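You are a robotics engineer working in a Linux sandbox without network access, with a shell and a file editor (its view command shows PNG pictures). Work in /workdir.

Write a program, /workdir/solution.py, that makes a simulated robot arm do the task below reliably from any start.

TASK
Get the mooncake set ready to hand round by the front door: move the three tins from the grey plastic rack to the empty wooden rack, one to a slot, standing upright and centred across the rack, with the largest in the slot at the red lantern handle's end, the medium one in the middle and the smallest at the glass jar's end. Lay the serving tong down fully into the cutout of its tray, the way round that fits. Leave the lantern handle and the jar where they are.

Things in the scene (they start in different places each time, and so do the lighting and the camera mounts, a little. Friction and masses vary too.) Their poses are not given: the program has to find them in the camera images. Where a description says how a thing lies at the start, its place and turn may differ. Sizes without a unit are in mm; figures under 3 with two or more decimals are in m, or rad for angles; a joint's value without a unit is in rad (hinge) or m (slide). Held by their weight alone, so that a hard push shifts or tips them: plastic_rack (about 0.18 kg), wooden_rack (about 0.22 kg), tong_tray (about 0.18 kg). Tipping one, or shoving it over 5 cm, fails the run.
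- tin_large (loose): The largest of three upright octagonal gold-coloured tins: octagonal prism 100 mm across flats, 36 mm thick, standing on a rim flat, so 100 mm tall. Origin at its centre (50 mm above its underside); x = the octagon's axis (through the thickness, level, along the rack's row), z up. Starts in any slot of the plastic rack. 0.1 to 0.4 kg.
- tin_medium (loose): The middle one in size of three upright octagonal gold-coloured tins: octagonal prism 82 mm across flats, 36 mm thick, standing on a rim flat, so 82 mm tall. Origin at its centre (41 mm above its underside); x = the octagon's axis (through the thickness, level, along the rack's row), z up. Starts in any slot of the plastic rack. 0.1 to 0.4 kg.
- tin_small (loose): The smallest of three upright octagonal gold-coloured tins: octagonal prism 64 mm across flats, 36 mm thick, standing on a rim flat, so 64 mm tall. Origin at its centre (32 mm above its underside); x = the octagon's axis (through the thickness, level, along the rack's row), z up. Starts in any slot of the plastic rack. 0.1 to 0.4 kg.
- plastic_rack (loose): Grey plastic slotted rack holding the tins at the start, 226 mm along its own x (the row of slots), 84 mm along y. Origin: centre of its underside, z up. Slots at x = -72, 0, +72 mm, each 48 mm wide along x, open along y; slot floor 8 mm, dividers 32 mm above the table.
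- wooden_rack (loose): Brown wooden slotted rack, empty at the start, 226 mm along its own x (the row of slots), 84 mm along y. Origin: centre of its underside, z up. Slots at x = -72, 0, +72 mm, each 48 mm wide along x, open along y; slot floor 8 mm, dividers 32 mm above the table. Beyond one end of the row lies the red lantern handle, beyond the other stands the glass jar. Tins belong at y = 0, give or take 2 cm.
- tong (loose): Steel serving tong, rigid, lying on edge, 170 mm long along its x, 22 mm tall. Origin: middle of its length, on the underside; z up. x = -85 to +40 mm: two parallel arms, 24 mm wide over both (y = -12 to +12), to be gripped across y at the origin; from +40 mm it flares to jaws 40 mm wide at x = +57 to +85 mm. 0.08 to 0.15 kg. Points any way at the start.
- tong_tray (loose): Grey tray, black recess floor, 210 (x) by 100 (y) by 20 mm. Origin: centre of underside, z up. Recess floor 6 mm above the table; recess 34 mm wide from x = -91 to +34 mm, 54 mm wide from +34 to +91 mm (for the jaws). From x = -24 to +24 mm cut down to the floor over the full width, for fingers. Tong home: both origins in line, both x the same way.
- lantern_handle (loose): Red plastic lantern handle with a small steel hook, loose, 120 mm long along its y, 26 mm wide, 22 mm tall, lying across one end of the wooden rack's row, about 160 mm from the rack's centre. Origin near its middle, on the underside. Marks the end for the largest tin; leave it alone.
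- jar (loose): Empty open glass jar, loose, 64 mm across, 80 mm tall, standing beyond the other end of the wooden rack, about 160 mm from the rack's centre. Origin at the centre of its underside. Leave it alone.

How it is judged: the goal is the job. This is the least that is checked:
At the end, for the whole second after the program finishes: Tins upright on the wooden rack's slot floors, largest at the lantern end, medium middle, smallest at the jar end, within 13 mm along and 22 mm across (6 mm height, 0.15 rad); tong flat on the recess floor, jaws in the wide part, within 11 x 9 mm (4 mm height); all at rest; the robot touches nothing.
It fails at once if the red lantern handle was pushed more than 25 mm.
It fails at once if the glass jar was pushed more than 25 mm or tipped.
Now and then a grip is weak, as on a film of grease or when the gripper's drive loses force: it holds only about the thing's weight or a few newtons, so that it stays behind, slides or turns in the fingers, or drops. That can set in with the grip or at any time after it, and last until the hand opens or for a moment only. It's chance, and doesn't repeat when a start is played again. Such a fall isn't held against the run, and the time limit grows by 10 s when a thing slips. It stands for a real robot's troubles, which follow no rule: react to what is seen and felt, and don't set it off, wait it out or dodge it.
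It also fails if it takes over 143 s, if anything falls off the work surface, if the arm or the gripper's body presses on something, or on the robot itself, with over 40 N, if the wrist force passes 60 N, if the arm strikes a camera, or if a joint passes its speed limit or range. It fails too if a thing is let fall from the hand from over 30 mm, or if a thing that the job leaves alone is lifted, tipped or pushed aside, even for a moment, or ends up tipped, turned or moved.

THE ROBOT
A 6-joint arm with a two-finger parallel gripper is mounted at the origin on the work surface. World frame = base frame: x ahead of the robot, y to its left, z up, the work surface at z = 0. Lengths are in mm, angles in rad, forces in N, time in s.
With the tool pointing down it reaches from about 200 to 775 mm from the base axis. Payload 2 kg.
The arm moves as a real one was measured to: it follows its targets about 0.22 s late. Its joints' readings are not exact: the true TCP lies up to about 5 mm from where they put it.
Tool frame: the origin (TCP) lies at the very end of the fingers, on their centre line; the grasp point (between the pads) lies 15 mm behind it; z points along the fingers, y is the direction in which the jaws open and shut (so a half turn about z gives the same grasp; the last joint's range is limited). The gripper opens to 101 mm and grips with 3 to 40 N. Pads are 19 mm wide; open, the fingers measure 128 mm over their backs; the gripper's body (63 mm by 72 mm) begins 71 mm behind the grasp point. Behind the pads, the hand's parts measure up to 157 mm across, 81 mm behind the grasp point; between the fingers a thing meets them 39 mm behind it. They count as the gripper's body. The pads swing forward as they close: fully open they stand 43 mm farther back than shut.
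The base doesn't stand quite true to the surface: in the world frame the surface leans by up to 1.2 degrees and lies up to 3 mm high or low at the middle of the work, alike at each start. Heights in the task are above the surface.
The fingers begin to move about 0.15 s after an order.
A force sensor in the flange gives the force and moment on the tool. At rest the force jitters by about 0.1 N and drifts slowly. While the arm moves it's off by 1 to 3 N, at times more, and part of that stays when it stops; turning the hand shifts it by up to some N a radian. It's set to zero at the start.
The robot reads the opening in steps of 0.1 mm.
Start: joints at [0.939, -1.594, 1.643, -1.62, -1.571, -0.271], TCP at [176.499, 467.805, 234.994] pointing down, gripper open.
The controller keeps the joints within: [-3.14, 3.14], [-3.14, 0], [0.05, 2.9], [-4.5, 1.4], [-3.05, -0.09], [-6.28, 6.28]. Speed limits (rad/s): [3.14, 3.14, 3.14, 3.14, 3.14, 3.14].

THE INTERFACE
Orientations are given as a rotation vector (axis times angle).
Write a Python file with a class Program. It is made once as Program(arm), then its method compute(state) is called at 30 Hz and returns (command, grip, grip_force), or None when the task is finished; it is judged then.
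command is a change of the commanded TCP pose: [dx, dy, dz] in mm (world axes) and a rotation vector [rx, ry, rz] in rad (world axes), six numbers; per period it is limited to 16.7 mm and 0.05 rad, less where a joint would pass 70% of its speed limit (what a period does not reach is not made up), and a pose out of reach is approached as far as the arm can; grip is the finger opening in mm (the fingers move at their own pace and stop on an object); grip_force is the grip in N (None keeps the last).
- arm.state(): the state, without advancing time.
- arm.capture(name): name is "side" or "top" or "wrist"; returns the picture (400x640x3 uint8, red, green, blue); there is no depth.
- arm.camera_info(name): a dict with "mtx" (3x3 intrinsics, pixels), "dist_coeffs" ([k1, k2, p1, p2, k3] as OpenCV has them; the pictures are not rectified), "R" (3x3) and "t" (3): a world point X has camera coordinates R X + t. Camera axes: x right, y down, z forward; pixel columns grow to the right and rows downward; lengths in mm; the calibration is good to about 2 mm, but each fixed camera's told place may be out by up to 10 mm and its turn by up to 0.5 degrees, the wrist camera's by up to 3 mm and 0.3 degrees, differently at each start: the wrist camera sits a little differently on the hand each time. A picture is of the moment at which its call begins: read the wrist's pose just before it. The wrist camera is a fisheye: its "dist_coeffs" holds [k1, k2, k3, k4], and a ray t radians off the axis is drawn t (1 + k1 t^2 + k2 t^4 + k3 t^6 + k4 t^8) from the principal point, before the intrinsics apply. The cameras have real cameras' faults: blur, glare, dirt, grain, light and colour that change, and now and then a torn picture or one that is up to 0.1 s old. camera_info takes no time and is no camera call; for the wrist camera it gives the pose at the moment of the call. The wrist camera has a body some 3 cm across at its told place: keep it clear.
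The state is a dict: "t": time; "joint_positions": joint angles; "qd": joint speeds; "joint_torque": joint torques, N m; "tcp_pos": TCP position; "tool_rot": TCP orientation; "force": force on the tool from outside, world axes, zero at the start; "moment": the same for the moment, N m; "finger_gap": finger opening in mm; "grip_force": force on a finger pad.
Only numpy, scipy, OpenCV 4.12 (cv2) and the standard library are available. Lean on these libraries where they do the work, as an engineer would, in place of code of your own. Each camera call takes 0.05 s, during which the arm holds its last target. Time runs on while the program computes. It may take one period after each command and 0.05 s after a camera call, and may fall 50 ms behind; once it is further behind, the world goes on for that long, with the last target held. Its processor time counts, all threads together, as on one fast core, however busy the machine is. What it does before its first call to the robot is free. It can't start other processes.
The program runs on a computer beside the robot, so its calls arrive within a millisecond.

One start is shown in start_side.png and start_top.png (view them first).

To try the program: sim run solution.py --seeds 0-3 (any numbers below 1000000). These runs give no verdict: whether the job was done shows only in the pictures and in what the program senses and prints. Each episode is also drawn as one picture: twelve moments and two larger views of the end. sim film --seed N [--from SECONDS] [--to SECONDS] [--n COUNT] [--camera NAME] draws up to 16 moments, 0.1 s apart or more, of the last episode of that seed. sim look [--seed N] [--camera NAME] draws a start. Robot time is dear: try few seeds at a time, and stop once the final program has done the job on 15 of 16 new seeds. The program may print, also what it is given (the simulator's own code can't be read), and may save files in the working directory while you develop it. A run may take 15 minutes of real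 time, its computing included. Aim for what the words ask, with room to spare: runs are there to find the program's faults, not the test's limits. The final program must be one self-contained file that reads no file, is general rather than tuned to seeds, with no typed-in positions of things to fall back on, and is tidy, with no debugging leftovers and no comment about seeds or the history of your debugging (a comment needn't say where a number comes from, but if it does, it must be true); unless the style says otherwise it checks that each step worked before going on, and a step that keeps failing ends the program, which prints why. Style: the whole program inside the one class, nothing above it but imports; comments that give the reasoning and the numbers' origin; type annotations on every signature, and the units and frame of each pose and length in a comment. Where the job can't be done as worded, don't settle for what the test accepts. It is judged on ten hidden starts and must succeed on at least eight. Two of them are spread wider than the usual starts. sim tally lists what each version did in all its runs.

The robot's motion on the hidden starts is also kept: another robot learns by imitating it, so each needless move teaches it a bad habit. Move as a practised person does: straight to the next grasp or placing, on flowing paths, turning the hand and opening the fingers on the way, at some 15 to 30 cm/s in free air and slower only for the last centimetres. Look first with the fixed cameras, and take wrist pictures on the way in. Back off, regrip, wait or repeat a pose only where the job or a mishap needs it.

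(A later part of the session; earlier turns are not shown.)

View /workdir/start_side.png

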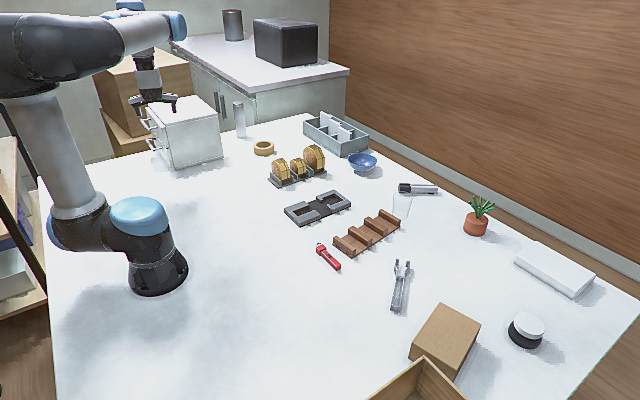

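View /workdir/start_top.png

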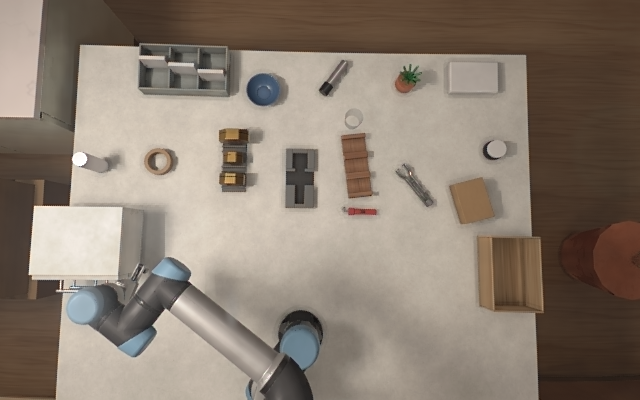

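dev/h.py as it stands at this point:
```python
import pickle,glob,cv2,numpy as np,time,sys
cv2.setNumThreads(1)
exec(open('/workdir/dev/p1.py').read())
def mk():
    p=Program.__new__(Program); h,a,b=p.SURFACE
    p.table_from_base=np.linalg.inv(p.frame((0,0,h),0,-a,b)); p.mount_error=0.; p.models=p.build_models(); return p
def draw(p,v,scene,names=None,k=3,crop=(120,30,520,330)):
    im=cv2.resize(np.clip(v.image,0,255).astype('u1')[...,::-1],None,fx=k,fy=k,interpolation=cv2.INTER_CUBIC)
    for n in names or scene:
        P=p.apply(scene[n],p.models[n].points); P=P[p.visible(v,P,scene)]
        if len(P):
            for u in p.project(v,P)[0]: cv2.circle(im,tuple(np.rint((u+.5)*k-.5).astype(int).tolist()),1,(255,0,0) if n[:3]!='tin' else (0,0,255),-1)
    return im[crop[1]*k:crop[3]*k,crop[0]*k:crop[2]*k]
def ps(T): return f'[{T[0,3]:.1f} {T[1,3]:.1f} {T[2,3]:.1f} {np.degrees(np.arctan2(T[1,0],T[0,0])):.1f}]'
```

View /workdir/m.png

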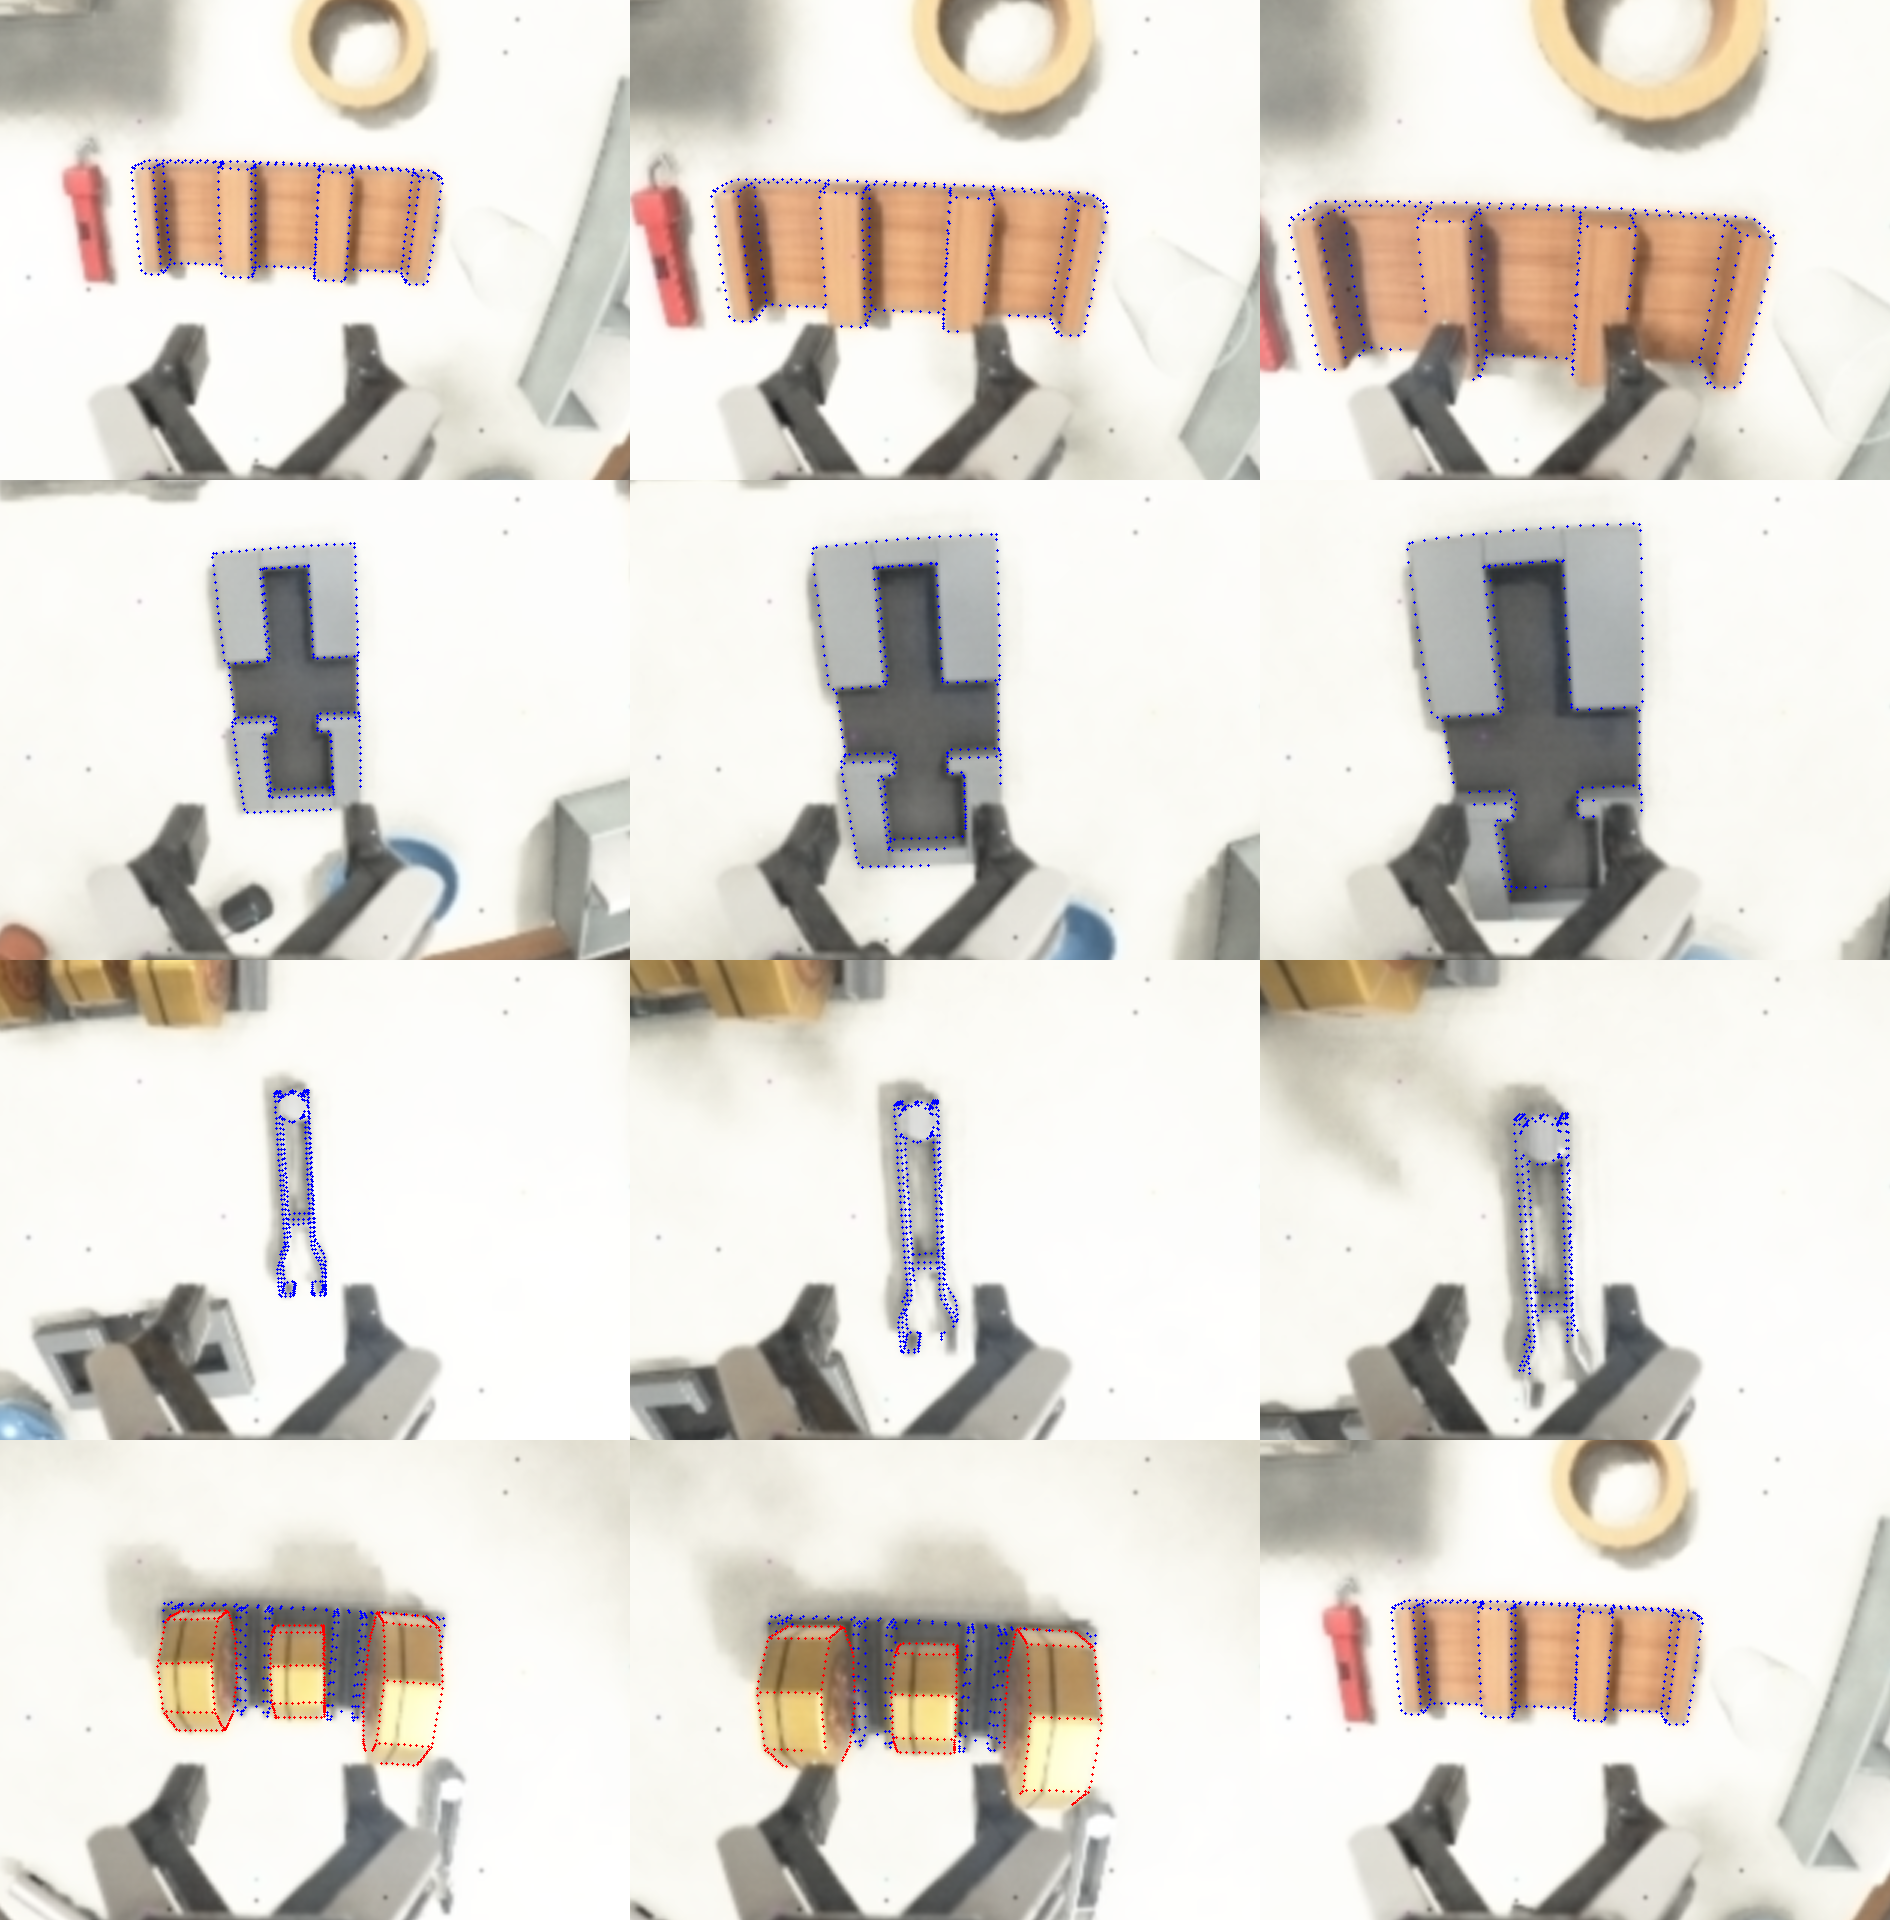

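```bash
cd /workdir; cat > dev/t2.py <<'E'
from h import *
p=mk(); d=pickle.load(open(sorted(glob.glob('data/v_*'))[0],'rb'))
ST=sorted([l[1] for l in d['log']]+[q[4] for q in d['pics']],key=lambda s:s['t']); T=[s['t'] for s in ST]
TP=np.array([p.tool_pose(s) for s in ST]); Y=np.unwrap([p.heading(t) for t in TP])
S={'wooden_rack':p.frame((574.7,407.2,-2.3),np.radians(-175.3)),'tray':p.frame((663.4,61,.6),np.radians(-12))}
for q in d['pics'][2:]:
    n={'wood':'wooden_rack','tray':'tray'}.get(q[0][:4])
    if not n: continue
    out=[]
    for lag in (-.03,0,.02,.04,.06,.08,.1):
        v=p.make_view(q[1],q[3],q[2],q[4]); t=q[4]['t']-lag
        dp=np.array([np.interp(t,T,TP[:,k,3]) for k in range(3)]); dy=p.wrap(np.interp(t,T,Y)-p.heading(v.tool))
        tool=p.frame((0,0,0),dy)@v.tool; tool[:3,3]=dp
        v.lens=v.lens@v.tool@np.linalg.inv(tool); v.tool=tool
        M,s=p.fit(v,{n:S[n]},S,(25,25,0,0,0,.07),(20,20,.3,0,0,.1)); e=(M@S[n])[:3,3]-S[n][:3,3]; out.append(f'{e[0]:5.1f},{e[1]:5.1f}({s:.2f})')
    print(q[0],*out)
# fingers
pics=[q for q in d['pics'] if q[1]=='wrist' and q[4]['finger_gap']>20]+[(0,'wrist',s['pics'][2][1],s['pics'][2][2],s['state']) for s in [pickle.load(open(f,'rb')) for f in sorted(glob.glob('data/s_*'))]]
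I=[]
for q in pics:
    v=p.make_view(q[1],q[3],q[2],q[4]); tip,y=-p.setback(v.gap),v.gap/2
    p.models['f']=p.solid([p.box(-8,8,s*y,s*(y+12.5),tip-28,tip) for s in(-1,1)],2.)
    M,s=p.fit(v,{'f':v.tool},{},(4,5,0,0,0,0),(3,5,2,0,0,0),hand=False); print(round(v.gap),(np.linalg.inv(v.tool)@M@v.tool)[:3,3].round(1),round(s,2))
    im=cv2.resize(v.image.astype('u1')[...,::-1],None,fx=5,fy=5,interpolation=cv2.INTER_CUBIC); P=p.apply(M@v.tool,p.models['f'].points); P=P[p.visible(v,P,{'f':M@v.tool},False)]
    for u in p.project(v,P)[0]: cv2.circle(im,tuple(np.rint((u+.5)*5-.5).astype(int).tolist()),1,(0,0,255),-1)
    I.append(im[950:1300,1100:2000])
cv2.imwrite('m.png',np.vstack([np.hstack([I[5],I[-4]]),np.hstack([I[-2],I[-1]])]))
E
cat > dev/t3.py <<'E'
from h import *
p=mk(); d=pickle.load(open(sorted(glob.glob('data/s_*'))[0],'rb')); I=[]
for i in list(range(2,14))+list(range(15,51)):
    v=p.make_view('top',cv2.imread(f'pics/look_{i}.png')[...,::-1],d['pics'][0][1],d['state'])
    f=p.table_map(v); S={}; o=f'{i}'
    for n,b in [('wooden_rack',(-118,178,50)),('tray',(-110,110,55)),('plastic_rack',(-120,120,55)),('tong',(0,0,0))]:
        r=p.search_map(f,n); S[n]=r[0][1]; p.blank_out(f,S[n],*b); o+=f' |{n[:4]} '+' '.join(f'{a:.2f}' for a,b in r[:2])
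        if n in('tray','tong'):
            o+=' e '+' '.join(f'{p.fit(v,{n:b},{},(6,6,0,0,0,.04),(10,10,0,0,0,.1),False)[1]:.3f}' for a,b in r[:4])
    r=p.rank_orders([v],S['plastic_rack']); S.update(r[0][1]); print(o,np.round([a for a,b in r[:2]],2))
    I.append(draw(p,v,S,['tong','tray',*p.TINS],k=2,crop=(150,100,470,240)))
cv2.imwrite('m2.png',np.vstack([np.hstack(I[i*3:i*3+3]) for i in range(8)]))
cv2.imwrite('m3.png',np.vstack([np.hstack(I[i*3:i*3+3]) for i in range(8,16)]))
E
export OMP_NUM_THREADS=1; python3 dev/t2.py; python3 dev/t3.py
```

View /workdir/m.png

View /workdir/m3.png

```text
wood_in   0.8, -1.1(0.21)  -1.0, -1.8(0.21)  -1.9, -2.1(0.21)  -2.8, -2.5(0.21)  -3.6, -2.8(0.22)  -4.3, -3.0(0.22)  -4.9, -3.2(0.22)
wood_in   9.2,  1.5(0.21)   4.4,  0.0(0.21)   1.4, -0.9(0.21)  -1.5, -1.8(0.21)  -4.3, -2.7(0.21)  -7.0, -3.6(0.21)  -9.7, -4.4(0.21)
wood_in  13.9,  1.8(0.21)   7.3,  0.4(0.21)   2.9, -0.6(0.21)  -1.5, -1.6(0.21)  -5.7, -2.5(0.21)  -9.9, -3.5(0.21) -14.1, -4.5(0.21)
wood_in  22.1,  1.6(0.22)  15.1,  0.9(0.22)  10.3,  0.3(0.22)   5.5, -0.2(0.22)   0.8, -0.7(0.22)  -3.9, -1.3(0.22)  -8.6, -1.8(0.22)
wood_in  18.7, -0.9(0.20)  13.0, -0.9(0.20)   9.0, -0.8(0.20)   5.0, -0.8(0.21)   0.9, -0.7(0.21)  -3.2, -0.7(0.21)  -7.2, -0.7(0.21)
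wood_in   3.0, -0.3(0.21)  -0.0,  0.0(0.21)  -2.3,  0.3(0.21)  -4.7,  0.5(0.21)  -7.1,  0.8(0.21)  -9.6,  1.0(0.21) -12.1,  1.3(0.21)
wood  -0.2,  0.1(0.21)  -0.2,  0.1(0.21)  -0.2,  0.1(0.21)  -0.2,  0.1(0.21)  -0.3,  0.1(0.21)  -0.3,  0.1(0.21)  -0.3,  0.1(0.21)
wood_down  -0.4,  0.9(0.20)  -0.3,  0.2(0.21)  -0.3, -0.1(0.21)  -0.4, -0.4(0.21)  -0.5, -0.6(0.20)  -0.5, -0.8(0.20)  -0.6, -0.9(0.20)
wood   0.2, -0.0(0.21)   0.2, -0.0(0.21)   0.2, -0.0(0.21)   0.2, -0.0(0.21)   0.2, -0.1(0.22)   0.2, -0.1(0.22)   0.2, -0.1(0.22)
wood_down  -0.4,  0.6(0.18)   0.0, -0.0(0.20)   0.1, -0.3(0.20)   0.1, -0.5(0.20)   0.1, -0.7(0.19)   0.2, -0.9(0.19)   0.1, -1.0(0.18)
wood   0.3, -0.3(0.17)   0.3, -0.3(0.17)   0.3, -0.3(0.18)   0.3, -0.3(0.18)   0.3, -0.3(0.18)   0.3, -0.3(0.18)   0.3, -0.3(0.18)
tray_in   0.0,  0.0(0.00)   0.0,  0.0(0.00)   0.0,  0.0(0.00)   0.0,  0.0(0.00)   0.0,  0.0(0.00)   0.0,  0.0(0.00)   0.0,  0.0(0.00)
tray_in   0.0,  0.0(0.00)   0.0,  0.0(0.00)   0.0,  0.0(0.00)   0.0,  0.0(0.00)   0.0,  0.0(0.00)   0.0,  0.0(0.00)   0.0,  0.0(0.00)
tray_in  18.6,-19.1(0.32)  11.6,-13.4(0.33)   6.8, -9.5(0.33)   2.2, -5.6(0.33)  -2.4, -1.7(0.33)  24.9, -4.8(0.00)  25.7, -5.9(0.23)
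tray_in  13.1,-20.6(0.29)   8.5,-14.7(0.29)   5.3,-10.6(0.29)   2.1, -6.5(0.30)  -1.2, -2.3(0.30)  -4.4,  1.9(0.30)  -7.6,  6.1(0.30)
tray_in   3.5, -9.7(0.29)   1.8, -5.6(0.30)   0.4, -2.6(0.30)  -0.9,  0.5(0.30)  -2.2,  3.6(0.30)  -3.6,  6.9(0.30)  -5.0, 10.1(0.30)
tray   0.3, -0.3(0.33)   0.3, -0.3(0.33)   0.3, -0.2(0.33)   0.3, -0.2(0.33)   0.3, -0.2(0.33)   0.3, -0.1(0.33)   0.3, -0.1(0.33)
tray_down  -0.4,  0.0(0.32)   0.1, -0.2(0.33)   0.3, -0.3(0.33)   0.4, -0.4(0.33)   0.5, -0.5(0.33)   0.6, -0.5(0.33)   0.7, -0.5(0.33)
tray  -0.1,  0.0(0.33)  -0.1,  0.0(0.33)  -0.1,  0.0(0.33)  -0.0, -0.0(0.33)  -0.0,  0.0(0.33)  -0.0, -0.0(0.33)   0.0, -0.0(0.33)
tray_down  -0.7,  0.3(0.31)  -0.2,  0.1(0.33)  -0.1, -0.0(0.32)   0.1, -0.1(0.31)   0.2, -0.2(0.31)   0.3, -0.3(0.30)   0.3, -0.3(0.29)
tray  -0.3,  0.2(0.32)  -0.3,  0.2(0.32)  -0.3,  0.2(0.32)  -0.3,  0.2(0.32)  -0.3,  0.2(0.32)  -0.3,  0.2(0.32)  -0.3,  0.2(0.32)
83 [-1.3  0.9 -2.6] 0.22
56 [-0.6  1.2 -4.3] 0.28
56 [-0.6  1.2 -4. ] 0.28
56 [-0.6  1.2 -4.4] 0.29
56 [-0.6  1.2 -4.3] 0.3
56 [-0.7  1.1 -4. ] 0.3
56 [-0.7  1.  -4.1] 0.3
56 [-0.7  1.1 -4. ] 0.3
56 [-0.5  1.1 -4.3] 0.3
56 [-0.6  1.1 -4.1] 0.29
56 [-0.7  0.9 -3.7] 0.21
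56 [-0.8  1.  -3.9] 0.3
56 [-0.8  1.  -3.9] 0.32
56 [-0.7  0.9 -3.9] 0.29
56 [-1.2  1.1 -2.7] 0.23
56 [-0.9  0.8 -3. ] 0.26
56 [-0.7  1.  -3.3] 0.28
56 [-0.8  1.  -3.2] 0.27
56 [-1.3  0.6 -2.1] 0.23
56 [-1.4  0.6 -2.2] 0.22
56 [-1.6  0.5 -1.7] 0.2
56 [-0.9  0.9 -3.1] 0.27
56 [-1.2  0.6 -2.5] 0.24
56 [-1.2  0.7 -2.3] 0.21
56 [-1.5  0.6 -1.7] 0.23
56 [-1.   1.  -2.9] 0.24
56 [-1.3  1.  -2.5] 0.25
56 [-1.2  1.  -2.7] 0.25
56 [-0.8  0.9 -3.3] 0.29
56 [-0.9  0.9 -3. ] 0.3
56 [-0.9  0.9 -3. ] 0.3
56 [-0.9  1.  -3.1] 0.27
56 [-0.8  1.  -3.4] 0.25
56 [-0.8  0.9 -3.2] 0.3
56 [-0.9  0.9 -2.8] 0.31
56 [-0.8  0.9 -3. ] 0.31
56 [-0.8  0.9 -2.8] 0.3
24 [ 0.2  0.9 -5.2] 0.28
36 [-0.2  0.9 -4.3] 0.29
56 [-0.5  0.9 -3.8] 0.28
80 [-0.7  0.7 -2.4] 0.22
101 [-0.4 -2.  -2.6] 0.21
101 [-0.9  0.9 -4.2] 0.21
2 |wood 0.88 0.57 |tray 0.91 0.89 e 0.331 0.198 |plas 0.78 0.78 |tong 0.81 0.65 e 0.091 0.075 0.110 0.107 [0.88 0.86]
3 |wood 0.89 0.60 |tray 0.88 0.86 e 0.294 0.169 |plas 0.72 0.72 |tong 0.71 0.68 e 0.129 0.085 0.112 0.112 [0.85 0.83]
4 |wood 0.88 0.53 |tray 0.75 0.73 e 0.299 0.137 |plas 0.72 0.72 |tong 0.61 0.58 e 0.132 0.072 0.099 0.040 [0.91 0.89]
5 |wood 0.87 0.57 |tray 0.88 0.86 e 0.359 0.240 |plas 0.80 0.80 |tong 0.68 0.62 e 0.121 0.070 0.054 0.067 [0.91 0.88]
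6 |wood 0.85 0.54 |tray 0.88 0.85 e 0.295 0.185 |plas 0.74 0.74 |tong 0.72 0.66 e 0.111 0.118 0.066 0.051 [0.9  0.87]
7 |wood 0.87 0.59 |tray 0.92 0.90 e 0.317 0.199 |plas 0.75 0.75 |tong 0.77 0.67 e 0.029 0.068 0.082 0.092 [0.77 0.74]
8 |wood 0.83 0.53 |tray 0.89 0.87 e 0.299 0.197 |plas 0.71 0.71 |tong 0.69 0.65 e 0.154 0.106 0.102 0.022 [0.89 0.87]
9 |wood 0.83 0.60 |tray 0.85 0.82 e 0.330 0.193 |plas 0.72 0.72 |tong 0.77 0.75 e 0.108 0.033 0.110 0.052 [0.93 0.89]
10 |wood 0.87 0.62 |tray 0.85 0.83 e 0.291 0.148 |plas 0.66 0.66 |tong 0.76 0.62 e 0.131 0.018 0.103 0.041 [0.8  0.77]
11 |wood 0.89 0.55 |tray 0.89 0.88 e 0.296 0.174 |plas 0.74 0.74 |tong 0.76 0.67 e 0.085 0.063 0.060 0.082 [0.88 0.85]
12 |wood 0.83 0.53 |tray 0.92 0.89 e 0.311 0.188 |plas 0.74 0.74 |tong 0.75 0.67 e 0.136 0.093 0.081 0.044 [0.87 0.84]
13 |wood 0.85 0.59 |tray 0.87 0.85 e 0.281 0.164 |plas 0.68 0.68 |tong 0.73 0.60 e 0.100 0.080 0.060 0.020 [0.92 0.88]
15 |wood 0.87 0.58 |tray 0.92 0.90 e 0.322 0.203 |plas 0.66 0.66 |tong 0.76 0.64 e 0.087 0.069 0.061 0.116 [0.88 0.87]
16 |wood 0.80 0.55 |tray 0.89 0.87 e 0.301 0.183 |plas 0.66 0.66 |tong 0.74 0.60 e 0.118 0.091 0.076 0.047 [0.81 0.78]
17 |wood 0.86 0.59 |tray 0.92 0.91 e 0.251 0.147 |plas 0.64 0.64 |tong 0.75 0.70 e 0.157 0.032 0.037 0.126 [0.88 0.86]
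18 |wood 0.89 0.59 |tray 0.88 0.85 e 0.317 0.192 |plas 0.70 0.70 |tong 0.67 0.66 e 0.038 0.096 0.072 0.042 [0.83 0.81]
19 |wood 0.87 0.55 |tray 0.91 0.90 e 0.308 0.188 |plas 0.76 0.76 |tong 0.78 0.67 e 0.136 0.094 0.021 0.062 [0.93 0.89]
20 |wood 0.88 0.58 |tray 0.90 0.88 e 0.367 0.222 |plas 0.78 0.78 |tong 0.79 0.68 e 0.108 0.098 0.077 0.089 [0.8  0.77]
21 |wood 0.88 0.59 |tray 0.91 0.89 e 0.327 0.216 |plas 0.69 0.69 |tong 0.73 0.66 e 0.154 0.084 0.068 0.057 [0.89 0.86]
22 |wood 0.85 0.57 |tray 0.91 0.89 e 0.286 0.164 |plas 0.80 0.80 |tong 0.77 0.63 e 0.090 0.062 0.075 0.036 [0.94 0.9 ]
23 |wood 0.85 0.58 |tray 0.90 0.88 e 0.328 0.205 |plas 0.68 0.68 |tong 0.73 0.60 e 0.153 0.073 0.077 0.103 [0.85 0.83]
24 |wood 0.80 0.56 |tray 0.88 0.85 e 0.288 0.165 |plas 0.74 0.74 |tong 0.70 0.64 e 0.092 0.064 0.084 0.078 [0.92 0.89]
25 |wood 0.85 0.57 |tray 0.83 0.81 e 0.267 0.154 |plas 0.63 0.63 |tong 0.66 0.63 e 0.062 0.057 0.024 0.033 [0.89 0.88]
26 |wood 0.85 0.59 |tray 0.88 0.86 e 0.307 0.185 |plas 0.72 0.72 |tong 0.76 0.68 e 0.112 0.101 0.082 0.070 [0.76 0.73]
27 |wood 0.82 0.54 |tray 0.85 0.83 e 0.269 0.123 |plas 0.63 0.63 |tong 0.80 0.68 e 0.089 0.054 0.032 0.039 [0.88 0.86]
28 |wood 0.87 0.55 |tray 0.94 0.92 e 0.334 0.223 |plas 0.80 0.80 |tong 0.80 0.63 e 0.111 0.087 0.057 0.038 [0.94 0.91]
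29 |wood 0.87 0.55 |tray 0.86 0.84 e 0.338 0.206 |plas 0.75 0.75 |tong 0.73 0.58 e 0.167 0.095 0.102 0.123 [0.93 0.89]
30 |wood 0.82 0.55 |tray 0.83 0.80 e 0.252 0.154 |plas 0.70 0.70 |tong 0.74 0.72 e 0.083 0.113 0.030 0.102 [0.88 0.86]
31 |wood 0.84 0.60 |tray 0.87 0.84 e 0.270 0.159 |plas 0.76 0.76 |tong 0.71 0.58 e 0.131 0.107 0.043 0.054 [0.92 0.89]
32 |wood 0.88 0.60 |tray 0.85 0.84 e 0.303 0.179 |plas 0.67 0.67 |tong 0.74 0.67 e 0.123 0.040 0.092 0.054 [0.83 0.8 ]
33 |wood 0.85 0.54 |tray 0.90 0.88 e 0.284 0.176 |plas 0.73 0.73 |tong 0.77 0.69 e 0.125 0.086 0.046 0.053 [0.9  0.87]
34 |wood 0.87 0.59 |tray 0.89 0.88 e 0.238 0.144 |plas 0.74 0.74 |tong 0.69 0.63 e 0.080 0.079 0.004 0.007 [0.9  0.88]
35 |wood 0.89 0.62 |tray 0.86 0.85 e 0.277 0.159 |plas 0.74 0.74 |tong 0.69 0.66 e 0.045 0.133 0.030 0.014 [0.92 0.89]
36 |wood 0.88 0.57 |tray 0.87 0.84 e 0.272 0.162 |plas 0.72 0.72 |tong 0.70 0.67 e 0.033 0.170 0.029 0.120 [0.88 0.86]
37 |wood 0.83 0.56 |tray 0.92 0.89 e 0.334 0.206 |plas 0.75 0.75 |tong 0.76 0.70 e 0.132 0.089 0.099 0.090 [0.93 0.9 ]
38 |wood 0.77 0.47 |tray 0.92 0.90 e 0.335 0.210 |plas 0.68 0.68 |tong 0.71 0.64 e 0.115 0.076 0.003 0.113 [0.79 0.78]
39 |wood 0.87 0.61 |tray 0.78 0.76 e 0.314 0.179 |plas 0.74 0.74 |tong 0.68 0.63 e 0.130 0.133 0.076 0.043 [0.91 0.89]
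40 |wood 0.83 0.56 |tray 0.87 0.85 e 0.304 0.181 |plas 0.73 0.73 |tong 0.65 0.64 e 0.178 0.138 0.031 0.038 [0.88 0.85]
41 |wood 0.70 0.32 |tray 0.86 0.83 e 0.253 0.143 |plas 0.49 0.49 |tong 0.73 0.63 e 0.109 0.081 0.044 0.061 [0.71 0.7 ]
42 |wood 0.88 0.56 |tray 0.87 0.86 e 0.292 0.183 |plas 0.73 0.73 |tong 0.74 0.66 e 0.116 0.108 0.084 0.061 [0.93 0.9 ]
43 |wood 0.82 0.54 |tray 0.88 0.87 e 0.275 0.185 |plas 0.49 0.49 |tong 0.66 0.62 e 0.162 0.092 0.029 0.073 [0.56 0.56]
44 |wood 0.85 0.56 |tray 0.83 0.81 e 0.325 0.147 |plas 0.67 0.67 |tong 0.70 0.66 e 0.150 0.110 0.125 0.081 [0.77 0.74]
45 |wood 0.85 0.55 |tray 0.90 0.88 e 0.308 0.172 |plas 0.76 0.76 |tong 0.79 0.68 e 0.118 0.086 0.089 0.100 [0.91 0.87]
46 |wood 0.87 0.56 |tray 0.85 0.83 e 0.261 0.158 |plas 0.74 0.74 |tong 0.68 0.64 e 0.135 0.065 0.092 0.084 [0.83 0.8 ]
47 |wood 0.88 0.54 |tray 0.86 0.84 e 0.290 0.147 |plas 0.71 0.71 |tong 0.79 0.67 e 0.113 0.080 0.071 0.010 [0.88 0.86]
48 |wood 0.85 0.55 |tray 0.86 0.84 e 0.305 0.183 |plas 0.80 0.80 |tong 0.78 0.70 e 0.086 0.055 0.046 0.038 [0.92 0.89]
49 |wood 0.82 0.54 |tray 0.81 0.79 e 0.168 0.111 |plas 0.64 0.64 |tong 0.75 0.63 e 0.088 0.043 0.007 0.083 [0.92 0.89]
50 |wood 0.86 0.54 |tray 0.86 0.83 e 0.295 0.176 |plas 0.70 0.70 |tong 0.59 0.55 e 0.110 0.091 0.139 0.093 [0.92 0.89]
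```

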